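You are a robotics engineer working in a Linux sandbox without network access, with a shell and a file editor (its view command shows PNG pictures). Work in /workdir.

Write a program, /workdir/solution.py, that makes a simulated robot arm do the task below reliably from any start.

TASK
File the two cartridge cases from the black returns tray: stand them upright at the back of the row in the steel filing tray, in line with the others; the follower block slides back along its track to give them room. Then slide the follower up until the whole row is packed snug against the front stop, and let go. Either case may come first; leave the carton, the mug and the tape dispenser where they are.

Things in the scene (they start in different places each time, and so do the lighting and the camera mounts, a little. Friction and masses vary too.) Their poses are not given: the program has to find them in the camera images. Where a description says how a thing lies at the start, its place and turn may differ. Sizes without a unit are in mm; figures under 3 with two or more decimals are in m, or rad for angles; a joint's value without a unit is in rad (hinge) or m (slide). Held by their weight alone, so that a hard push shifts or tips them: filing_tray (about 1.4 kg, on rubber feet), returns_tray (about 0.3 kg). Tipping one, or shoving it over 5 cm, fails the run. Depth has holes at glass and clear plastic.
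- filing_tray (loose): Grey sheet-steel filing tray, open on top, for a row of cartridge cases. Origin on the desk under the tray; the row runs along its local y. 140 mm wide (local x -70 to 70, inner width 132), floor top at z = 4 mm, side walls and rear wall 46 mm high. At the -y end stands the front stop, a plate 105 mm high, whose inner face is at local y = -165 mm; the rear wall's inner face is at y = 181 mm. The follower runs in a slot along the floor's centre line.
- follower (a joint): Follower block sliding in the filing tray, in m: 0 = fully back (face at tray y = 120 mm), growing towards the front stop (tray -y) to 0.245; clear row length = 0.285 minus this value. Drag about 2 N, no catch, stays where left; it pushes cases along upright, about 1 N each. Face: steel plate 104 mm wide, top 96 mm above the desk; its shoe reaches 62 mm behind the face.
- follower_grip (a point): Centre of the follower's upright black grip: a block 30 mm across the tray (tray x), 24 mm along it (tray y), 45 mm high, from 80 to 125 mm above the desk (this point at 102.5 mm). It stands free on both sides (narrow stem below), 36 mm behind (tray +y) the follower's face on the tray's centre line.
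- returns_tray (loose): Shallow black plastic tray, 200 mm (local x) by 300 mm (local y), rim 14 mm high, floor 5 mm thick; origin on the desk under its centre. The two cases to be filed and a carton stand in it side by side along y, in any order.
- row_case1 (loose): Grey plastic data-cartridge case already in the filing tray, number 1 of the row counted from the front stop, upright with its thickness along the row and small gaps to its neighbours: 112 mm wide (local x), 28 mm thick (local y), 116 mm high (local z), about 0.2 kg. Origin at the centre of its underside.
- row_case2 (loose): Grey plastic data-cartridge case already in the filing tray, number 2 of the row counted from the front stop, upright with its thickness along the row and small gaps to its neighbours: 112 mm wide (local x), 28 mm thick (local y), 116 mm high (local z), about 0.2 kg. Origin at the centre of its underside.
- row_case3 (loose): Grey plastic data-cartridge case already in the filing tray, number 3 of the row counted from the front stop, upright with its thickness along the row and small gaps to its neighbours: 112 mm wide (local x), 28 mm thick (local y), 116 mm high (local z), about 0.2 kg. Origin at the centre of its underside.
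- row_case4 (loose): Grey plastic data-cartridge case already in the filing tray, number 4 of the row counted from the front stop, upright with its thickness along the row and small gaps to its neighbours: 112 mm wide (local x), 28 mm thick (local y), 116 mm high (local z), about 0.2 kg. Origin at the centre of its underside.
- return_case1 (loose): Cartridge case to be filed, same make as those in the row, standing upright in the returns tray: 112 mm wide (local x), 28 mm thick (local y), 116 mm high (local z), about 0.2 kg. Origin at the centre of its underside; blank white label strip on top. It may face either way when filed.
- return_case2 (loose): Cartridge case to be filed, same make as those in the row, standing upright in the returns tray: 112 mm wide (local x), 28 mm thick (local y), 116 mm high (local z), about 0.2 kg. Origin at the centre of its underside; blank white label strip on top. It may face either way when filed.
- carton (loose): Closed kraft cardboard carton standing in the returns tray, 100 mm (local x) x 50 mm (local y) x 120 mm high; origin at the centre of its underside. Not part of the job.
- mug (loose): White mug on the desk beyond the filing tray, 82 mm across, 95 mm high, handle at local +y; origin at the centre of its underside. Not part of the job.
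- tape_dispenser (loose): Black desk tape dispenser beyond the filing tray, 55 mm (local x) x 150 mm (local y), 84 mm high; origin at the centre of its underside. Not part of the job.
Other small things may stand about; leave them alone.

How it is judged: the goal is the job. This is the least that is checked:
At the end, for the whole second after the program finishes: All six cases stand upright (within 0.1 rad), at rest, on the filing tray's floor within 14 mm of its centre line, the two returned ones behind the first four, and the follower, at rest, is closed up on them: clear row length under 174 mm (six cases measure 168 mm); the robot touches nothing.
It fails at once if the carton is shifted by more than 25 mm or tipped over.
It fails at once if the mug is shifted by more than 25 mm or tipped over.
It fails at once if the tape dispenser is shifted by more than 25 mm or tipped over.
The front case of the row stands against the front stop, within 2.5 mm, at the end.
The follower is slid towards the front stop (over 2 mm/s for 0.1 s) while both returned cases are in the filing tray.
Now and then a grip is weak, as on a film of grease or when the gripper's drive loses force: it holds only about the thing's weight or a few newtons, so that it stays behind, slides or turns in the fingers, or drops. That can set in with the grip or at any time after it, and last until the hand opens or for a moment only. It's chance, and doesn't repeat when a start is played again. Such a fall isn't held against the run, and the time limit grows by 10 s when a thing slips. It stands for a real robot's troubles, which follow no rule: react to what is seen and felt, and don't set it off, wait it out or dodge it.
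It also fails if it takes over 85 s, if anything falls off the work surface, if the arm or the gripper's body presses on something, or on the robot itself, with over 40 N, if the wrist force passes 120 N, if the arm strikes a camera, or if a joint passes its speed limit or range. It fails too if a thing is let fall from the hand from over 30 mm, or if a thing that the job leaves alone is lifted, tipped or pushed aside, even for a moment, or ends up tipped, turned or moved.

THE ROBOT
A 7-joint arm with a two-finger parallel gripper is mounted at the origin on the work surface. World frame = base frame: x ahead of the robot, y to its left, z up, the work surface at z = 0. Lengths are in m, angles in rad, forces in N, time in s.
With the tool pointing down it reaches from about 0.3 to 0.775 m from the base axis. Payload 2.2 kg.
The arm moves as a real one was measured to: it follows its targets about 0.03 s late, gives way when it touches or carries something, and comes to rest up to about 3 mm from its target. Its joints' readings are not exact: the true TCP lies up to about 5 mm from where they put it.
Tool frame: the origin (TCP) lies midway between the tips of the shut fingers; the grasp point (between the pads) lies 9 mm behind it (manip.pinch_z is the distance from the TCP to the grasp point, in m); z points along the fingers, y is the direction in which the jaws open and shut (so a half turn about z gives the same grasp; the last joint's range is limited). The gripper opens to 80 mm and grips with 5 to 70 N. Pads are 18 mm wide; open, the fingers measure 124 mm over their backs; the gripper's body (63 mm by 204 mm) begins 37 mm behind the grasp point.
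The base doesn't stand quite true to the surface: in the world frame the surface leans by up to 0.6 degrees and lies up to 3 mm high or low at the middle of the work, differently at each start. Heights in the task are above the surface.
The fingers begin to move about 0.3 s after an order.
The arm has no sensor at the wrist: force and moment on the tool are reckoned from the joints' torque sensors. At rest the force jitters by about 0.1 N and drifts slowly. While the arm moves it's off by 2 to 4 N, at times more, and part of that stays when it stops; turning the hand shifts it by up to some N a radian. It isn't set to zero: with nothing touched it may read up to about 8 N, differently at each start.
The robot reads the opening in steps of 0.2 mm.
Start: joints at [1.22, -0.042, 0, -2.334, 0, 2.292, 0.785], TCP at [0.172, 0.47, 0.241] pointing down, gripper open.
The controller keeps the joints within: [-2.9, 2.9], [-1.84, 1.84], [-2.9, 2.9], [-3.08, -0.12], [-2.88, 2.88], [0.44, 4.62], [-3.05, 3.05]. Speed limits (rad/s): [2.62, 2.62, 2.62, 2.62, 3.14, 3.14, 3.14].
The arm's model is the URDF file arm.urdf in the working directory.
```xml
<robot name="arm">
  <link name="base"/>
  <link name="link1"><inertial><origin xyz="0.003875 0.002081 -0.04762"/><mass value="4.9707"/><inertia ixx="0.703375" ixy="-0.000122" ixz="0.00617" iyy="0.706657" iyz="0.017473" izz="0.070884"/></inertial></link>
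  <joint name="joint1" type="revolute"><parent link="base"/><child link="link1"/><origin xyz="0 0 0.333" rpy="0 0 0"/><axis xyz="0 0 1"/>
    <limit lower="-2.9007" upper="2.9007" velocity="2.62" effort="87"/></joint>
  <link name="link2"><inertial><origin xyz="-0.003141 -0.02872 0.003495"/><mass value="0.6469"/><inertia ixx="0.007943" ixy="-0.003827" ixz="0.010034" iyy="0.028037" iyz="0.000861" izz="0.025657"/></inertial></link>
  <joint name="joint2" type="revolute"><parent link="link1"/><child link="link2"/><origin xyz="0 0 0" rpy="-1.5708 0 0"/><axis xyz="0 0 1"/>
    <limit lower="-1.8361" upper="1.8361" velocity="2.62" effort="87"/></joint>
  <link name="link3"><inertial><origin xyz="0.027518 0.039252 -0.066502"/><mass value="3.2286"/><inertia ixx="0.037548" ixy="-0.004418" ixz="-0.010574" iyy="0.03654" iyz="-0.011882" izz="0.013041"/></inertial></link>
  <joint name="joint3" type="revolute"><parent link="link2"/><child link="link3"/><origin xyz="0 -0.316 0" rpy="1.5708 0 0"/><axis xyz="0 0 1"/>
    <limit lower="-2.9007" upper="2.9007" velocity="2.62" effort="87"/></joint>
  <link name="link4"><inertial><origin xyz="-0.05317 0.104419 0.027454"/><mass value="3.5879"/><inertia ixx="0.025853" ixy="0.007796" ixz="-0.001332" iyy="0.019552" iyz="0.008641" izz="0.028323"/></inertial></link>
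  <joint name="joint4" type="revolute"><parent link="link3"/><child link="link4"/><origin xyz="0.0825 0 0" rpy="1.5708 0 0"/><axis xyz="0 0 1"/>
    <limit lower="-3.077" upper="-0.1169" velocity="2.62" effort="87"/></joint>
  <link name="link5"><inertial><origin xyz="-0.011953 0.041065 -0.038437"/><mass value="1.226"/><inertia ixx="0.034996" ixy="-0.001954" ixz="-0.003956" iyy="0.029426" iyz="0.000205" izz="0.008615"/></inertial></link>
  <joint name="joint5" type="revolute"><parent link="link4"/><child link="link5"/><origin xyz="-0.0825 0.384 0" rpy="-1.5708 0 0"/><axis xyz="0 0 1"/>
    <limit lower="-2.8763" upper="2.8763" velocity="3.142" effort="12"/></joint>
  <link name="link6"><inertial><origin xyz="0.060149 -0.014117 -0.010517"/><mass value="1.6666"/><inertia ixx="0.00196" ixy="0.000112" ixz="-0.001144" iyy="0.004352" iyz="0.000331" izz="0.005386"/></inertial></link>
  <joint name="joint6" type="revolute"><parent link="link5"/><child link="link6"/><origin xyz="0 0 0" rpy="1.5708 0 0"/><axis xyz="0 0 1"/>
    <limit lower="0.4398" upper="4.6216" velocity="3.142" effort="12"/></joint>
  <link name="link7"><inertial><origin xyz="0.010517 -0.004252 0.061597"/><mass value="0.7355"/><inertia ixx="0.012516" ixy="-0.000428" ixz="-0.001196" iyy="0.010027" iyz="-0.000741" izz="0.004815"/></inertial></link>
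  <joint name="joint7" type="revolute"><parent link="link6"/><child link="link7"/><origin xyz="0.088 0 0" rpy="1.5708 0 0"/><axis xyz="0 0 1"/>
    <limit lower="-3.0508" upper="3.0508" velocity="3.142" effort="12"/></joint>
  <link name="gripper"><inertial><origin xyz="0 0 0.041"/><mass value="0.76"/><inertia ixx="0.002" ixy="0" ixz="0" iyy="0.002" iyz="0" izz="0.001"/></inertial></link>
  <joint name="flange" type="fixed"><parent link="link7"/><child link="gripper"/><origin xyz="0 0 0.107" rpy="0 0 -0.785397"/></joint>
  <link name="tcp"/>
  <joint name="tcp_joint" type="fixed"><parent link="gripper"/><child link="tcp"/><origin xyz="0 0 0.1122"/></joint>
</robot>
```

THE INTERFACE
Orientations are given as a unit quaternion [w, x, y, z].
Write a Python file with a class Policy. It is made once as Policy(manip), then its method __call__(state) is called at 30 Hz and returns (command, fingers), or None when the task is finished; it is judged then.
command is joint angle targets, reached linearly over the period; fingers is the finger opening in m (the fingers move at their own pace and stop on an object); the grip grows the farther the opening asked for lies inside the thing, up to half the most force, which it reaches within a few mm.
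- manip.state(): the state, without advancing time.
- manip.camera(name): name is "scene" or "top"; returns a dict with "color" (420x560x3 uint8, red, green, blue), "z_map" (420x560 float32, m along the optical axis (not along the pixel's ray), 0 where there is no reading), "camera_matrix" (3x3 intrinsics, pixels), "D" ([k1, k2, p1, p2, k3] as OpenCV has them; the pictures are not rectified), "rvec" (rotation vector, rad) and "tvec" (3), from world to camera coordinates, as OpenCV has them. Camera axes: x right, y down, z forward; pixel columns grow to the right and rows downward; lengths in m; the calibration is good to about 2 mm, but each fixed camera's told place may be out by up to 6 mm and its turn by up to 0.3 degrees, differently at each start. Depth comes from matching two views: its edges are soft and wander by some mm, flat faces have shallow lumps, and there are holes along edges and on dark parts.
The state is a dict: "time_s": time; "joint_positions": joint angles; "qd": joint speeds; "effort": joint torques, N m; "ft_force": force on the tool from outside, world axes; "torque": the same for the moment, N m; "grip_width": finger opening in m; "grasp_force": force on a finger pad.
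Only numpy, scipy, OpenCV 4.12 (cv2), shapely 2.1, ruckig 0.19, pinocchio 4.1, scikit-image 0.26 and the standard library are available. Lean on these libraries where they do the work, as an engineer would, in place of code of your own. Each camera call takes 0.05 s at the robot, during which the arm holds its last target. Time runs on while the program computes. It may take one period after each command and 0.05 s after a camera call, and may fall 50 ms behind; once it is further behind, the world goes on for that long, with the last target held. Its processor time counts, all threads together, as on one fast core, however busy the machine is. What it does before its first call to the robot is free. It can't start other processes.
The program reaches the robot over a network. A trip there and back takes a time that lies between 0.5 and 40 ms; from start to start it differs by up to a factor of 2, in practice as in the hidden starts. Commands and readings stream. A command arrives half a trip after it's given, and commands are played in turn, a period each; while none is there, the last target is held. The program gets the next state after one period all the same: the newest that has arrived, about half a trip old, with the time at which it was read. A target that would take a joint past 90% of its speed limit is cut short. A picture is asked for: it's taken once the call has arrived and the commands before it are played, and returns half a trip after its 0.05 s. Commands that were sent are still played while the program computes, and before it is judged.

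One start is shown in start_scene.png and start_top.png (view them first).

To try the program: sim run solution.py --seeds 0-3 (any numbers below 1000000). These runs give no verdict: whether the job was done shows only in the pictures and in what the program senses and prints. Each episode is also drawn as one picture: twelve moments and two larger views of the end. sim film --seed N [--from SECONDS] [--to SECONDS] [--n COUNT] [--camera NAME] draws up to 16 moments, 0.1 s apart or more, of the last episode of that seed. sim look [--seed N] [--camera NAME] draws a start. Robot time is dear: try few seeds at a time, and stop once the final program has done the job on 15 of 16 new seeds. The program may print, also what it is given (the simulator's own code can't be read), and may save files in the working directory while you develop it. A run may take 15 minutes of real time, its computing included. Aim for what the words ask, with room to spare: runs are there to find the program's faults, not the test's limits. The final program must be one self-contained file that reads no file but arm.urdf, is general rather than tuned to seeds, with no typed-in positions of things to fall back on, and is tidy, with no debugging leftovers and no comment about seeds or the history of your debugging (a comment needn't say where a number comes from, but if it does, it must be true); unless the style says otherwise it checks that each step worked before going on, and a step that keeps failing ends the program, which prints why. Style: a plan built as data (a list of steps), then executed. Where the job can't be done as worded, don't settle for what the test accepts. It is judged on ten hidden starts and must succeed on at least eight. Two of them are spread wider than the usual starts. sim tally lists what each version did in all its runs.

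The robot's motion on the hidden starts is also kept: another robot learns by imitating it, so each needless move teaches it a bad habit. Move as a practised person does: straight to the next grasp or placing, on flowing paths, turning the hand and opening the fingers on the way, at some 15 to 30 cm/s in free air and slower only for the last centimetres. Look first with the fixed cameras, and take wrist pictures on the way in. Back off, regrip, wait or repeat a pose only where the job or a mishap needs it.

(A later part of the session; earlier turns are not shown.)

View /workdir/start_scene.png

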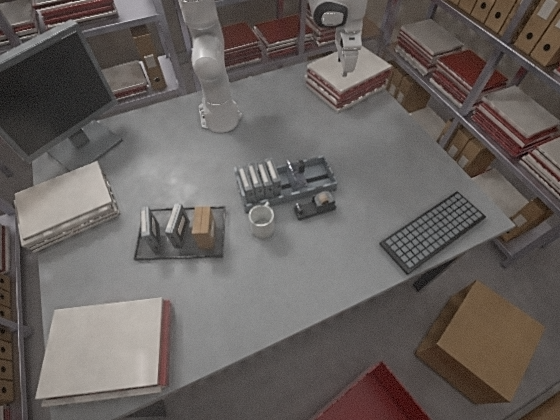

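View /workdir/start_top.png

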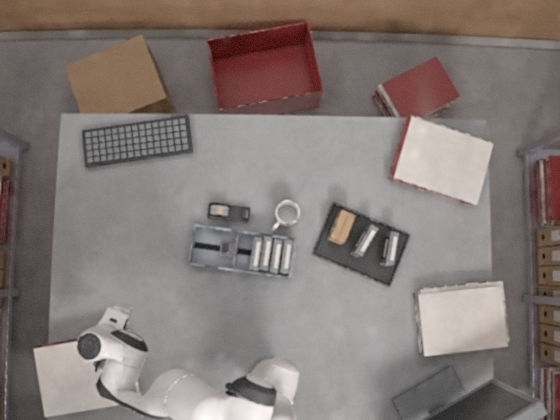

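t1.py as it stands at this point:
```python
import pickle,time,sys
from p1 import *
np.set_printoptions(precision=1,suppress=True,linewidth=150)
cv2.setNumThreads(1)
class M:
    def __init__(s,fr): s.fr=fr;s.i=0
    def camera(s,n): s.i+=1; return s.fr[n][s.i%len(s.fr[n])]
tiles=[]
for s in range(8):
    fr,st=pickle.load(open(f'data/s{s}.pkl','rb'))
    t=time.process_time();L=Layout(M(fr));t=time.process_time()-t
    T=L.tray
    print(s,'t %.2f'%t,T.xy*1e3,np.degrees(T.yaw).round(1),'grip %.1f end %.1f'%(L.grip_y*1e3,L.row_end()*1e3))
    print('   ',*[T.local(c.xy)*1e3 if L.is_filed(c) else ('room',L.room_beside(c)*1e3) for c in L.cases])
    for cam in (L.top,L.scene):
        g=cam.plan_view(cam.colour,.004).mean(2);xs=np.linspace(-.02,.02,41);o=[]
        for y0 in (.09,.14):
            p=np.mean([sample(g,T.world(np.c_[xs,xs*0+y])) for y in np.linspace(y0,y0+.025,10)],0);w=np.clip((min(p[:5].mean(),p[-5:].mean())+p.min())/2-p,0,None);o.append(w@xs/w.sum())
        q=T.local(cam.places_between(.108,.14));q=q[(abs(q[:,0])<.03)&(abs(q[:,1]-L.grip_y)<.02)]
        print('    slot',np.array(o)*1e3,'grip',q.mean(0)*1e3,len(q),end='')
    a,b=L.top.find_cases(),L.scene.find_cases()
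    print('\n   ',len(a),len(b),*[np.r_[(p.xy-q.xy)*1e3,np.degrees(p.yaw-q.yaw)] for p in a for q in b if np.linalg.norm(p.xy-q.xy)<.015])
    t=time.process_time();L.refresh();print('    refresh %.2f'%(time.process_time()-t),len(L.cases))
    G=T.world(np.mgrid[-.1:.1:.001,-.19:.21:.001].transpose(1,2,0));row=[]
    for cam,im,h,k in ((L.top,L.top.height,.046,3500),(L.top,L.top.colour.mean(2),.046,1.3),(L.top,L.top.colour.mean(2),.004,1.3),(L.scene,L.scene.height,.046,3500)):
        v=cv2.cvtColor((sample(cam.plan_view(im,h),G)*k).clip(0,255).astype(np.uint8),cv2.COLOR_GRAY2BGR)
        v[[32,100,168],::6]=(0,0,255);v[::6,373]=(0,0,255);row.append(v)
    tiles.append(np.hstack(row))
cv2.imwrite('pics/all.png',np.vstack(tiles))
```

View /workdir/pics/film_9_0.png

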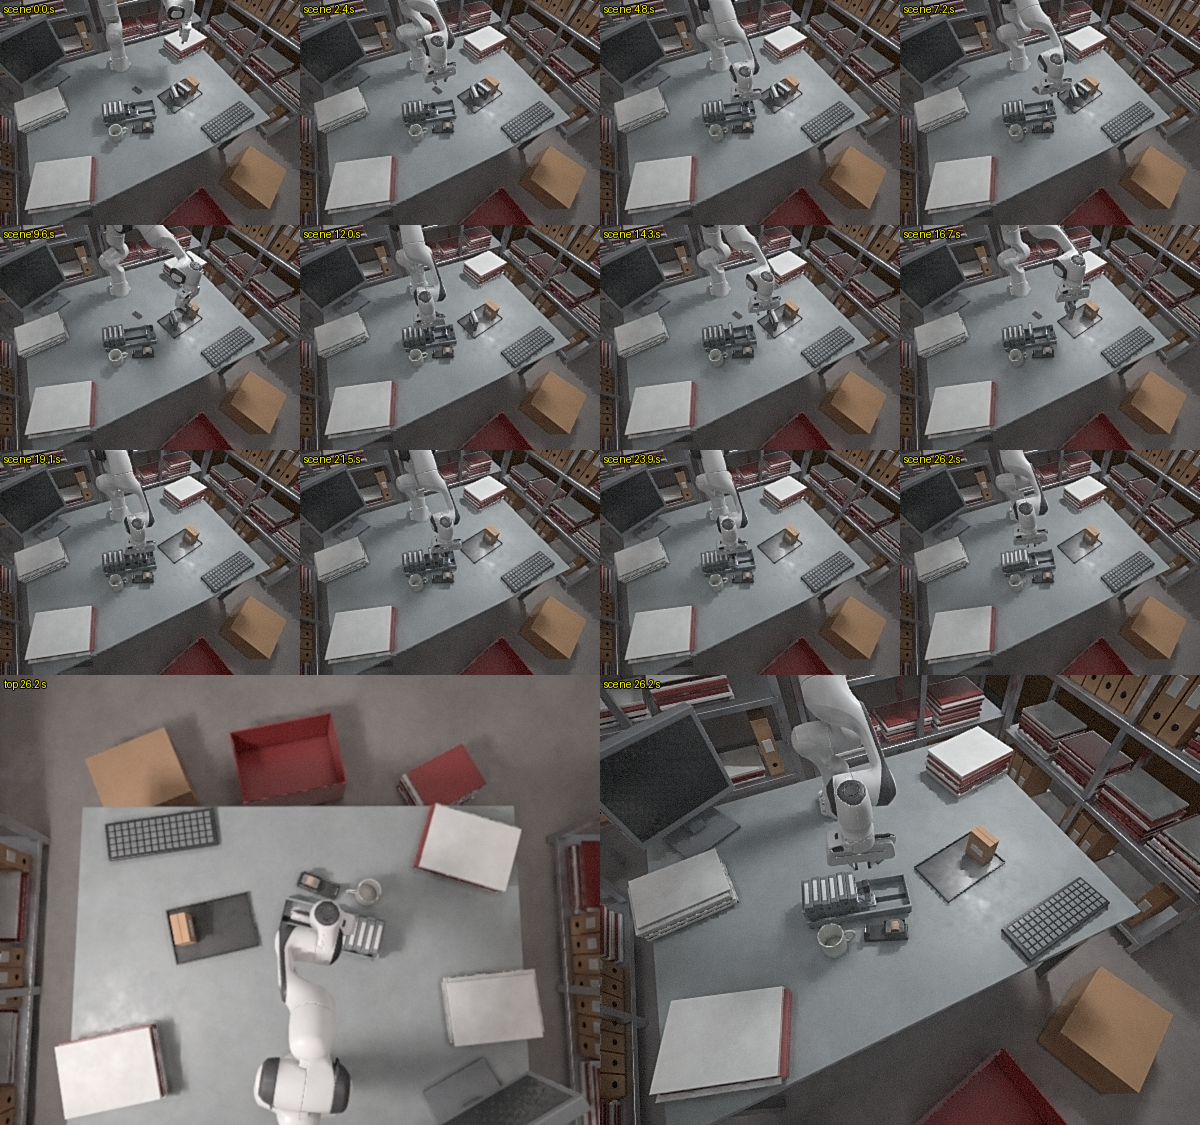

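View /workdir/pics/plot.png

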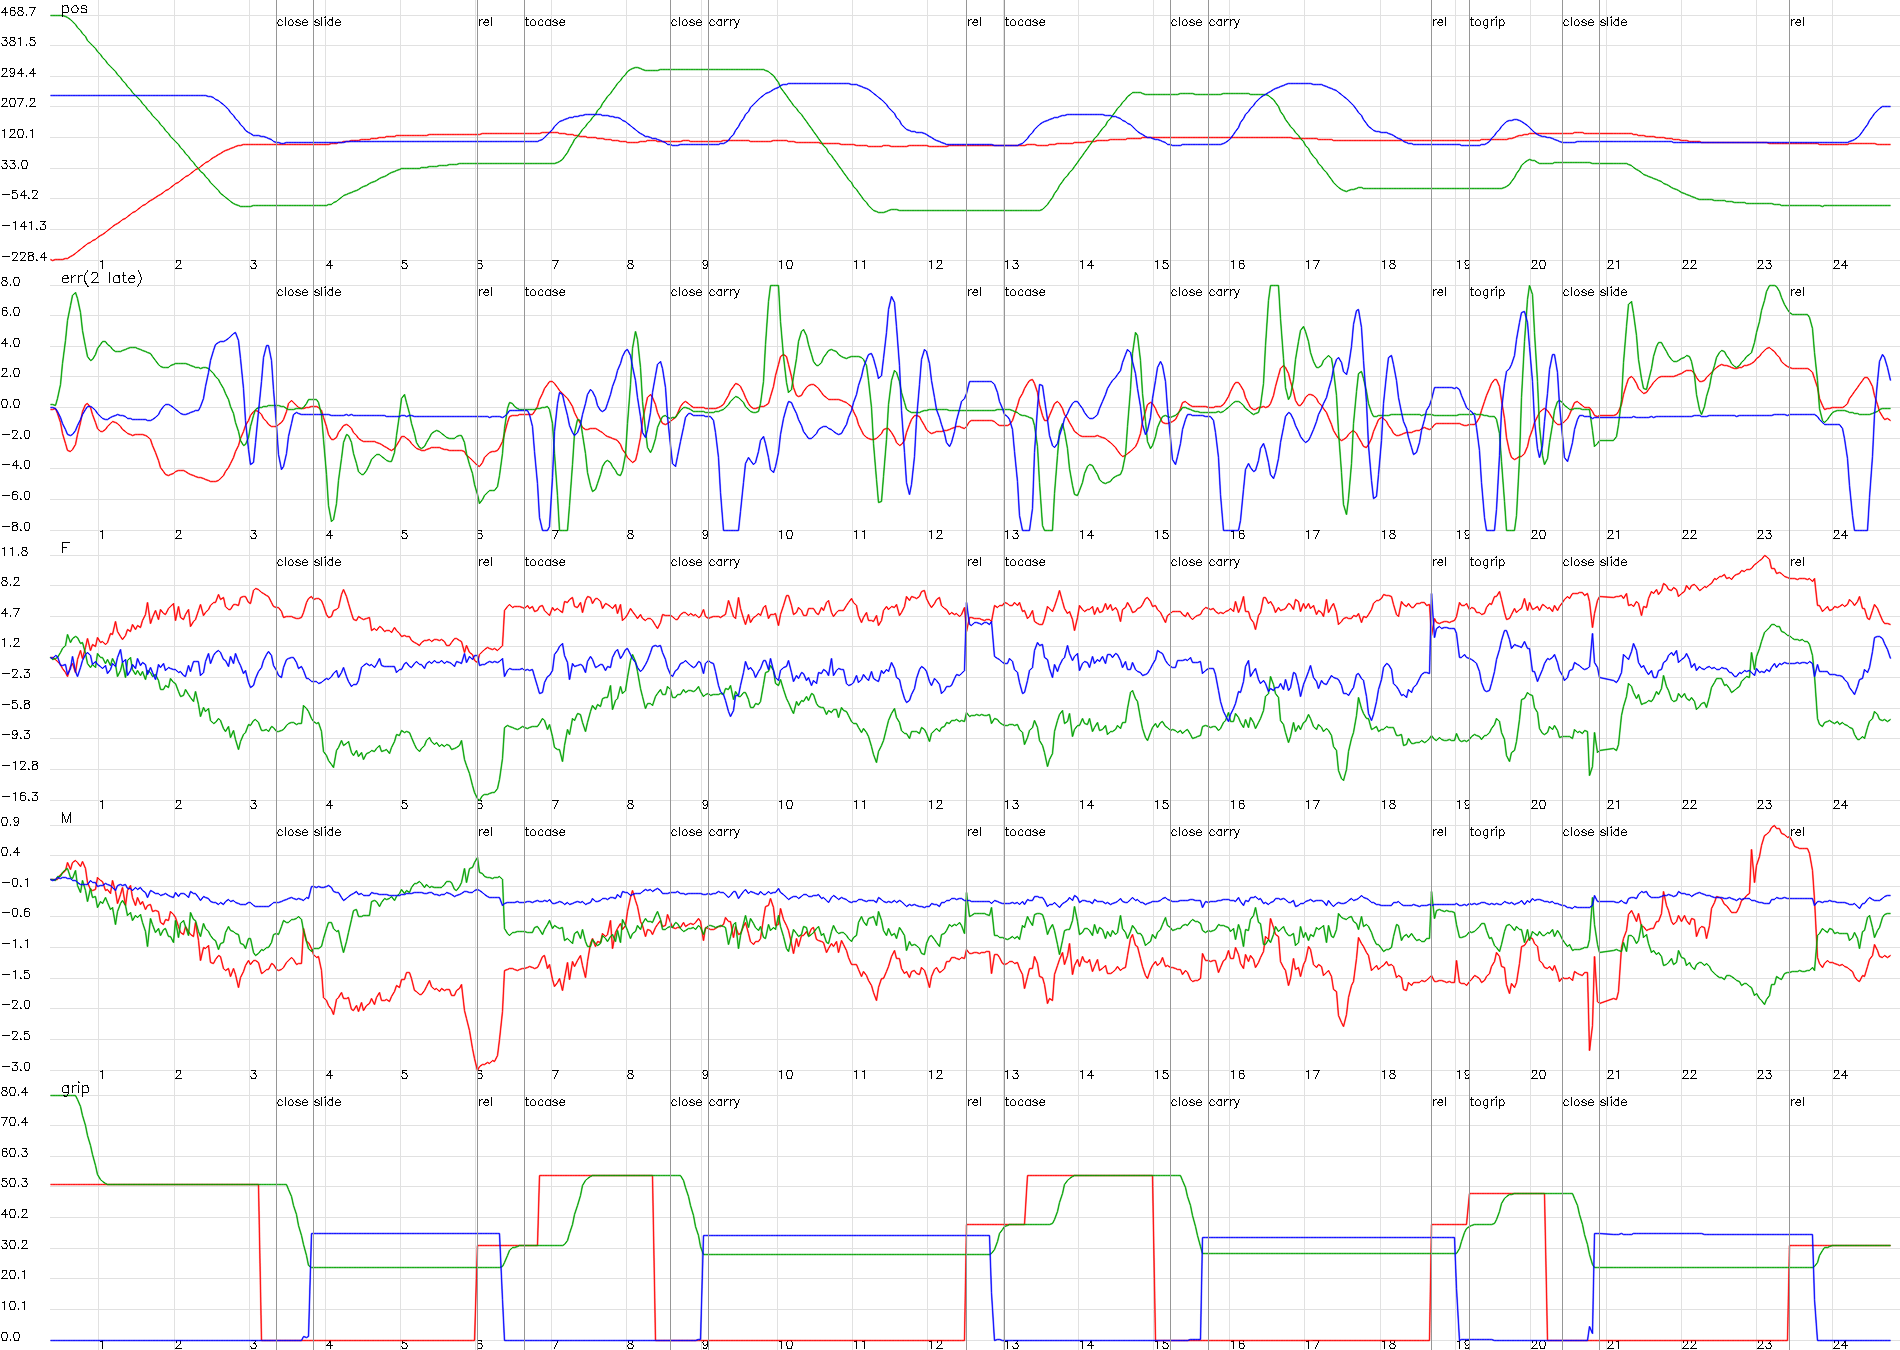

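```bash
cd /workdir; cat > an.py <<'E'
import pickle,numpy as np,cv2
np.set_printoptions(precision=2,suppress=True,linewidth=170)
fr,log=pickle.load(open('data/log_00252352.pkl','rb'))
t=np.array([l[0] for l in log]);tg,p,F=[np.array([l[i] for l in log]) for i in (2,3,4)];ph=np.array([l[1] for l in log])
v=np.gradient(p,axis=0)*30;a=np.zeros_like(p);a[1:-1]=np.diff(p,2,axis=0)*900
m=np.isin(ph,['togrip','tocase','carry'])
for d in (1,2,3):
  for k in range(4):
    e=np.roll(tg,d,0)[:,k]-p[:,k];A=np.c_[v[:,k],a[:,k],np.tanh(v[:,k]/.01),np.ones(len(t))];c=np.linalg.lstsq(A[m],e[m],rcond=None)[0]
    print(d,k,c*1e3,(A@c-e)[m].std()*1e3)
ay=np.array([np.sin(.24),np.cos(.24)])
for lo,hi in ((4.8,6.6),(22.1,24)):
  for i in np.where((t>lo)&(t<hi))[0]: print('%.2f tg %.1f p %.1f F %.1f'%(t[i],tg[i,:2]@ay*1e3,p[i,:2]@ay*1e3,F[i,:2]@ay),end=' | ' if i%3 else '\n')
  print()
cv2.imwrite('pics/z.png',np.vstack([cv2.resize(f['color'][130:250,170:330,::-1],None,fx=7,fy=7,interpolation=cv2.INTER_CUBIC) for f in fr['scene'][-2:]]))
E
python3 an.py
```

View /workdir/pics/z.png

```text
1 0 [43.32  2.82 -0.07  1.45] 15.665159386636935
1 1 [44.27  4.11  0.28 -1.  ] 25.763884618759565
1 2 [45.62  4.62  0.81  1.04] 1.827337699293156
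1 3 [39.81  1.76 -3.34 -2.39] 69.99501190682881
2 0 [0.3  3.1  0.44 2.32] 22.078393406937405
2 1 [ 8.56  3.26  0.99 -2.2 ] 36.38067856254742
2 2 [19.87  3.59 -0.    0.87] 2.374430025746759
2 3 [-2.21  1.98 -0.59 -6.11] 98.86157601618044
3 0 [-46.04   4.7    1.35   3.2 ] 26.977365863223586
3 1 [-38.43   3.26   4.59  -3.37] 44.478406884556634
3 2 [-7.71  3.17 -0.6   0.72] 2.978856663130567
3 3 [-61.91   5.77  11.49 -10.04] 120.7143171642804
4.82 tg 147.8 p 136.6 F -7.3 | 4.85 tg 150.8 p 140.2 F -7.7
4.88 tg 153.0 p 143.8 F -7.1 | 4.92 tg 154.2 p 147.3 F -6.3 | 4.95 tg 155.1 p 150.6 F -5.6
4.98 tg 155.8 p 153.3 F -5.8 | 5.02 tg 156.6 p 155.2 F -5.3 | 5.05 tg 157.3 p 156.2 F -5.4
5.08 tg 158.0 p 156.4 F -5.4 | 5.12 tg 158.8 p 156.4 F -5.5 | 5.15 tg 159.5 p 156.4 F -6.1
5.18 tg 160.2 p 156.5 F -7.0 | 5.22 tg 160.9 p 156.7 F -7.5 | 5.25 tg 161.7 p 157.0 F -7.9
5.28 tg 162.4 p 157.7 F -7.5 | 5.32 tg 163.1 p 158.5 F -7.1 | 5.35 tg 163.9 p 159.5 F -6.5
5.38 tg 164.6 p 160.6 F -6.2 | 5.42 tg 165.3 p 161.6 F -6.6 | 5.45 tg 166.1 p 162.5 F -6.9
5.48 tg 166.8 p 163.3 F -6.7 | 5.52 tg 167.5 p 163.9 F -7.2 | 5.55 tg 168.3 p 164.5 F -7.0
5.58 tg 169.0 p 165.1 F -7.2 | 5.62 tg 169.7 p 165.7 F -7.1 | 5.65 tg 170.5 p 166.4 F -7.2
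5.68 tg 171.2 p 167.1 F -7.6 | 5.72 tg 171.9 p 167.9 F -7.3 | 5.75 tg 172.7 p 168.7 F -7.2
5.78 tg 173.4 p 169.5 F -7.0 | 5.82 tg 174.1 p 170.3 F -6.5 | 5.85 tg 174.9 p 170.5 F -8.9
5.88 tg 175.6 p 170.5 F -9.4 | 5.92 tg 176.3 p 170.5 F -10.5 | 5.95 tg 177.1 p 170.6 F -11.9
5.98 tg 177.8 p 170.6 F -12.8 | 6.02 tg 177.8 p 170.7 F -13.6 | 6.05 tg 177.8 p 170.8 F -13.5
6.08 tg 177.8 p 171.1 F -13.0 | 6.12 tg 177.8 p 171.4 F -12.8 | 6.15 tg 177.8 p 171.7 F -12.7
6.18 tg 177.8 p 171.9 F -12.7 | 6.22 tg 177.6 p 171.9 F -12.6 | 6.25 tg 176.8 p 171.9 F -12.5
6.28 tg 175.2 p 171.9 F -12.1 | 6.32 tg 173.6 p 171.8 F -11.1 | 6.35 tg 172.4 p 171.7 F -8.7
6.38 tg 172.0 p 171.8 F -4.3 | 6.42 tg 171.9 p 172.1 F -4.0 | 6.45 tg 171.9 p 172.1 F -4.0
6.48 tg 171.9 p 172.0 F -4.2 | 6.52 tg 171.9 p 171.8 F -4.3 | 6.55 tg 171.9 p 171.7 F -4.4
6.58 tg 171.9 p 171.6 F -4.2 | 
22.13 tg 66.4 p 73.5 F -0.3 | 22.17 tg 65.6 p 70.3 F -0.6 | 22.20 tg 64.8 p 67.7 F -1.6
22.23 tg 64.1 p 65.8 F -1.3 | 22.27 tg 63.4 p 64.8 F -1.0 | 22.30 tg 62.6 p 64.6 F -0.8
22.33 tg 61.9 p 64.5 F -1.4 | 22.37 tg 61.2 p 64.5 F -0.1 | 22.40 tg 60.4 p 64.5 F 0.9
22.43 tg 59.7 p 64.4 F 1.7 | 22.47 tg 59.0 p 64.2 F 2.0 | 22.50 tg 58.2 p 63.9 F 2.2
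22.53 tg 57.5 p 63.3 F 2.1 | 22.57 tg 56.8 p 62.5 F 1.4 | 22.60 tg 56.0 p 61.5 F 1.4
22.63 tg 55.3 p 60.4 F 1.0 | 22.67 tg 54.6 p 59.4 F 0.5 | 22.70 tg 53.8 p 58.5 F 0.8
22.73 tg 53.1 p 57.7 F 1.0 | 22.77 tg 52.4 p 57.1 F 1.3 | 22.80 tg 51.6 p 56.6 F 2.0
22.83 tg 50.9 p 56.0 F 2.2 | 22.87 tg 50.2 p 55.5 F 2.5 | 22.90 tg 49.4 p 54.9 F 2.5
22.93 tg 48.7 p 54.3 F 5.2 | 22.97 tg 48.0 p 54.3 F 3.5 | 23.00 tg 47.2 p 54.2 F 4.9
23.03 tg 46.5 p 54.2 F 5.9 | 23.07 tg 45.8 p 54.2 F 6.7 | 23.10 tg 45.0 p 54.2 F 7.9
23.13 tg 44.3 p 54.0 F 8.0 | 23.17 tg 43.6 p 53.7 F 8.3 | 23.20 tg 42.8 p 53.1 F 8.3
23.23 tg 42.2 p 52.3 F 8.3 | 23.27 tg 41.6 p 51.3 F 8.0 | 23.30 tg 41.2 p 50.3 F 8.0
23.33 tg 41.0 p 49.3 F 7.5 | 23.37 tg 40.9 p 48.5 F 7.2 | 23.40 tg 40.9 p 47.9 F 6.9
23.43 tg 40.9 p 47.5 F 6.9 | 23.47 tg 40.9 p 47.4 F 6.5 | 23.50 tg 40.9 p 47.4 F 6.4
23.53 tg 40.9 p 47.4 F 6.4 | 23.57 tg 40.9 p 47.4 F 6.3 | 23.60 tg 40.9 p 47.4 F 6.4
23.63 tg 41.1 p 47.4 F 6.1 | 23.67 tg 41.9 p 47.4 F 6.2 | 23.70 tg 43.6 p 47.4 F 5.8
23.73 tg 45.4 p 47.4 F 4.5 | 23.77 tg 46.7 p 47.5 F 2.4 | 23.80 tg 47.3 p 47.4 F -3.1
23.83 tg 47.4 p 46.8 F -3.8 | 23.87 tg 47.4 p 46.5 F -4.2 | 23.90 tg 47.4 p 46.5 F -3.7
23.93 tg 47.4 p 46.7 F -3.4 | 23.97 tg 47.4 p 46.9 F -3.5 |
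```

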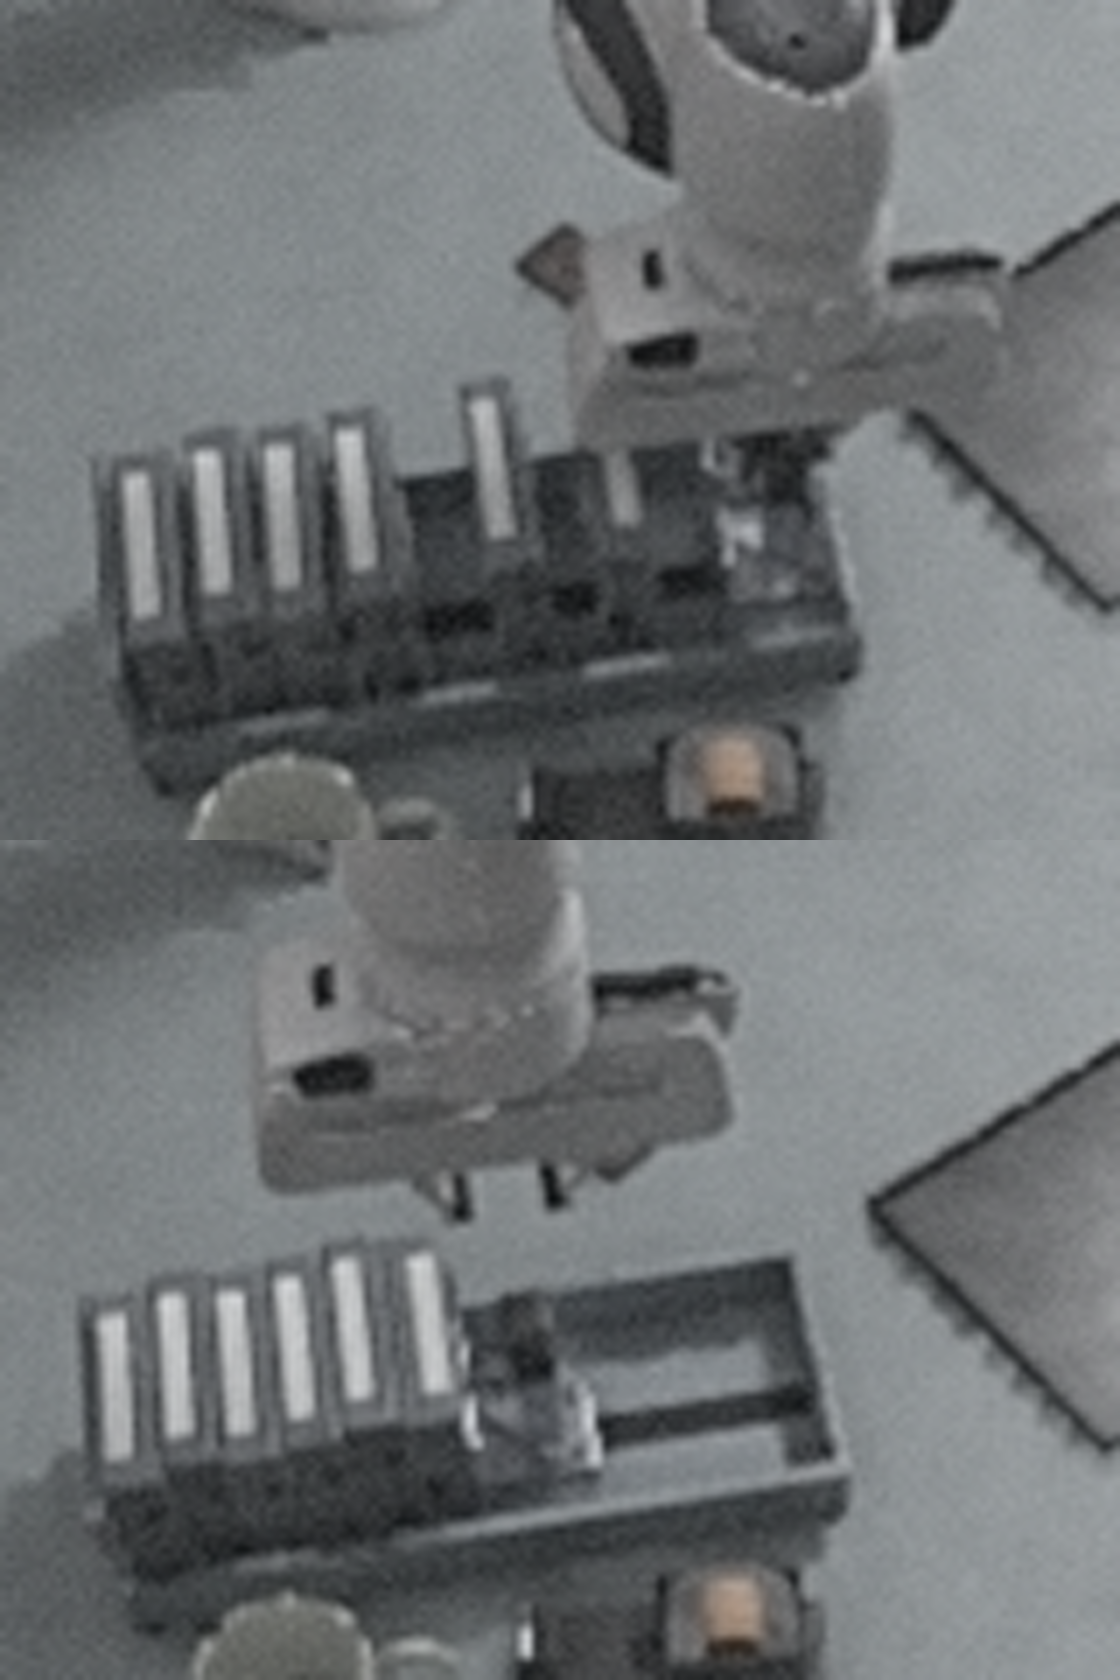

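```bash
cd /workdir; cat > t2.py <<'E'
exec(open('t1.py').read().split('tiles=[]')[0])
tiles=[]
for s in range(8):
    fr,st=pickle.load(open(f'data/s{s}.pkl','rb'));L=Layout(M(fr));row=[]
    L.top.find_cases();L.scene.find_cases()
    last=max((c for c in L.cases if L.is_filed(c)),key=lambda c:c.xy[1])
    for c in [c for c in L.cases if not L.is_filed(c)]+[last]:
        G=c.world(np.mgrid[-.07:.07:.0007,-.04:.04:.0004].transpose(1,2,0));o=[]
        for cam in (L.top,L.scene):
            g=cam.plan_view(cam.colour,CASE_TOP)[...,1]
            v=cv2.cvtColor(sample(g,G).astype(np.uint8),cv2.COLOR_GRAY2BGR);v[[20,180],::5]=(0,0,255);v[::5,[65,135]]=(0,0,255);row.append(v)
            q=c.local(cam.places_between(.105,.14));q=q[(abs(q[:,0])<.07)&(abs(q[:,1])<.026)]
            o+=[q.mean(0)*1e3,np.array([sample(g,c.world(LABEL_LINE+[0,d])).mean()-sample(g,c.world(LABEL_LINE-[0,d])).mean() for d in (.012,.014,.016)])]
        print(s,*o)
    tiles.append(np.hstack(row))
cv2.imwrite('pics/all.png',np.vstack(tiles))
E
python3 t2.py
```

View /workdir/pics/all.png

```text
0 [-1.9  0.8] [66.1 66.1 57.5] [4.6 0.3] [114.1 117.5 106.8]
0 [ 2.9 -9.3] [-91.5 -98.  -94.4] [ 6.4 -8.2] [ -97.7 -102.   -95.7]
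0 [-0.5  0.2] [54.3 52.5 39.5] [10.5 -1.8] [28.2 39.8 35.4]
1 [-2.4  4.9] [71.8 76.8 73.2] [5.4 7.9] [73.9 78.7 63.9]
1 [-3.8  6.9] [68.8 71.5 65.1] [7.5 8.4] [76.6 88.7 83.4]
1 [-3.4 -2.3] [69.1 58.2 31.3] [10.3 -3.6] [125.3  92.7  39.6]
2 [0.6 3. ] [63.1 67.1 64.7] [ 5.  -2.1] [72.7 77.3 73.7]
2 [-6.  -8.3] [-66.3 -75.  -76. ] [ 4.5 -9.4] [-41.1 -45.3 -43.9]
2 [-0.3 -2.7] [42.7 43.3 33.8] [ 9.8 -1.8] [34.3 45.9 41.3]
3 [3.  7.6] [74.6 86.6 91. ] [5.1 8.8] [61.4 57.8 55.1]
3 [1.5 9. ] [72.3 82.9 87.8] [8.5 5.1] [71.1 82.5 84.7]
3 [-11.1  -5.4] [48.3 39.4 15.6] [ 4.9 -4. ] [68.6 64.1 29.4]
4 [0.  1.9] [29.5 26.9 22.2] [ 8.2 -1.1] [24.9 38.4 45.5]
4 [1.  2.7] [30.  23.9 10.7] [ 5.2 -1.4] [18.8 38.2 54.9]
4 [-1.9 -2.3] [49.8 46.8 30.1] [ 9.6 -1.5] [59.8 63.2 39.5]
5 [-0.7  8.9] [70.1 78.8 80.7] [7.4 4.3] [59.7 76.7 73.7]
5 [-1.4  4.2] [79.6 89.2 89.2] [8.5 4.4] [38.5 44.8 50.1]
5 [ 2.  -4.3] [67.8 56.8 29.1] [11.5 -4. ] [104.2  90.8  52.1]
6 [3.  0.8] [27.7 28.7 26.6] [10.7  2.4] [45.3 42.9 39.5]
6 [-1.4  2. ] [16.8 21.5 24.8] [6.9 1.7] [34.8 35.  33.1]
6 [ 2.8 -2.7] [35.9 24.9  7.1] [ 8.6 -3.1] [81.8 68.9 11.9]
7 [-1.   9.1] [63.1 71.  73.4] [8.2 5.7] [32.6 45.  46.7]
7 [3.  8.9] [54.6 60.  59.1] [6.5 3.6] [50.2 70.4 63.6]
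7 [ 0.6 -3.5] [47.5 38.6 22.5] [10.7 -3.4] [62.2 49.2 26.2]
```

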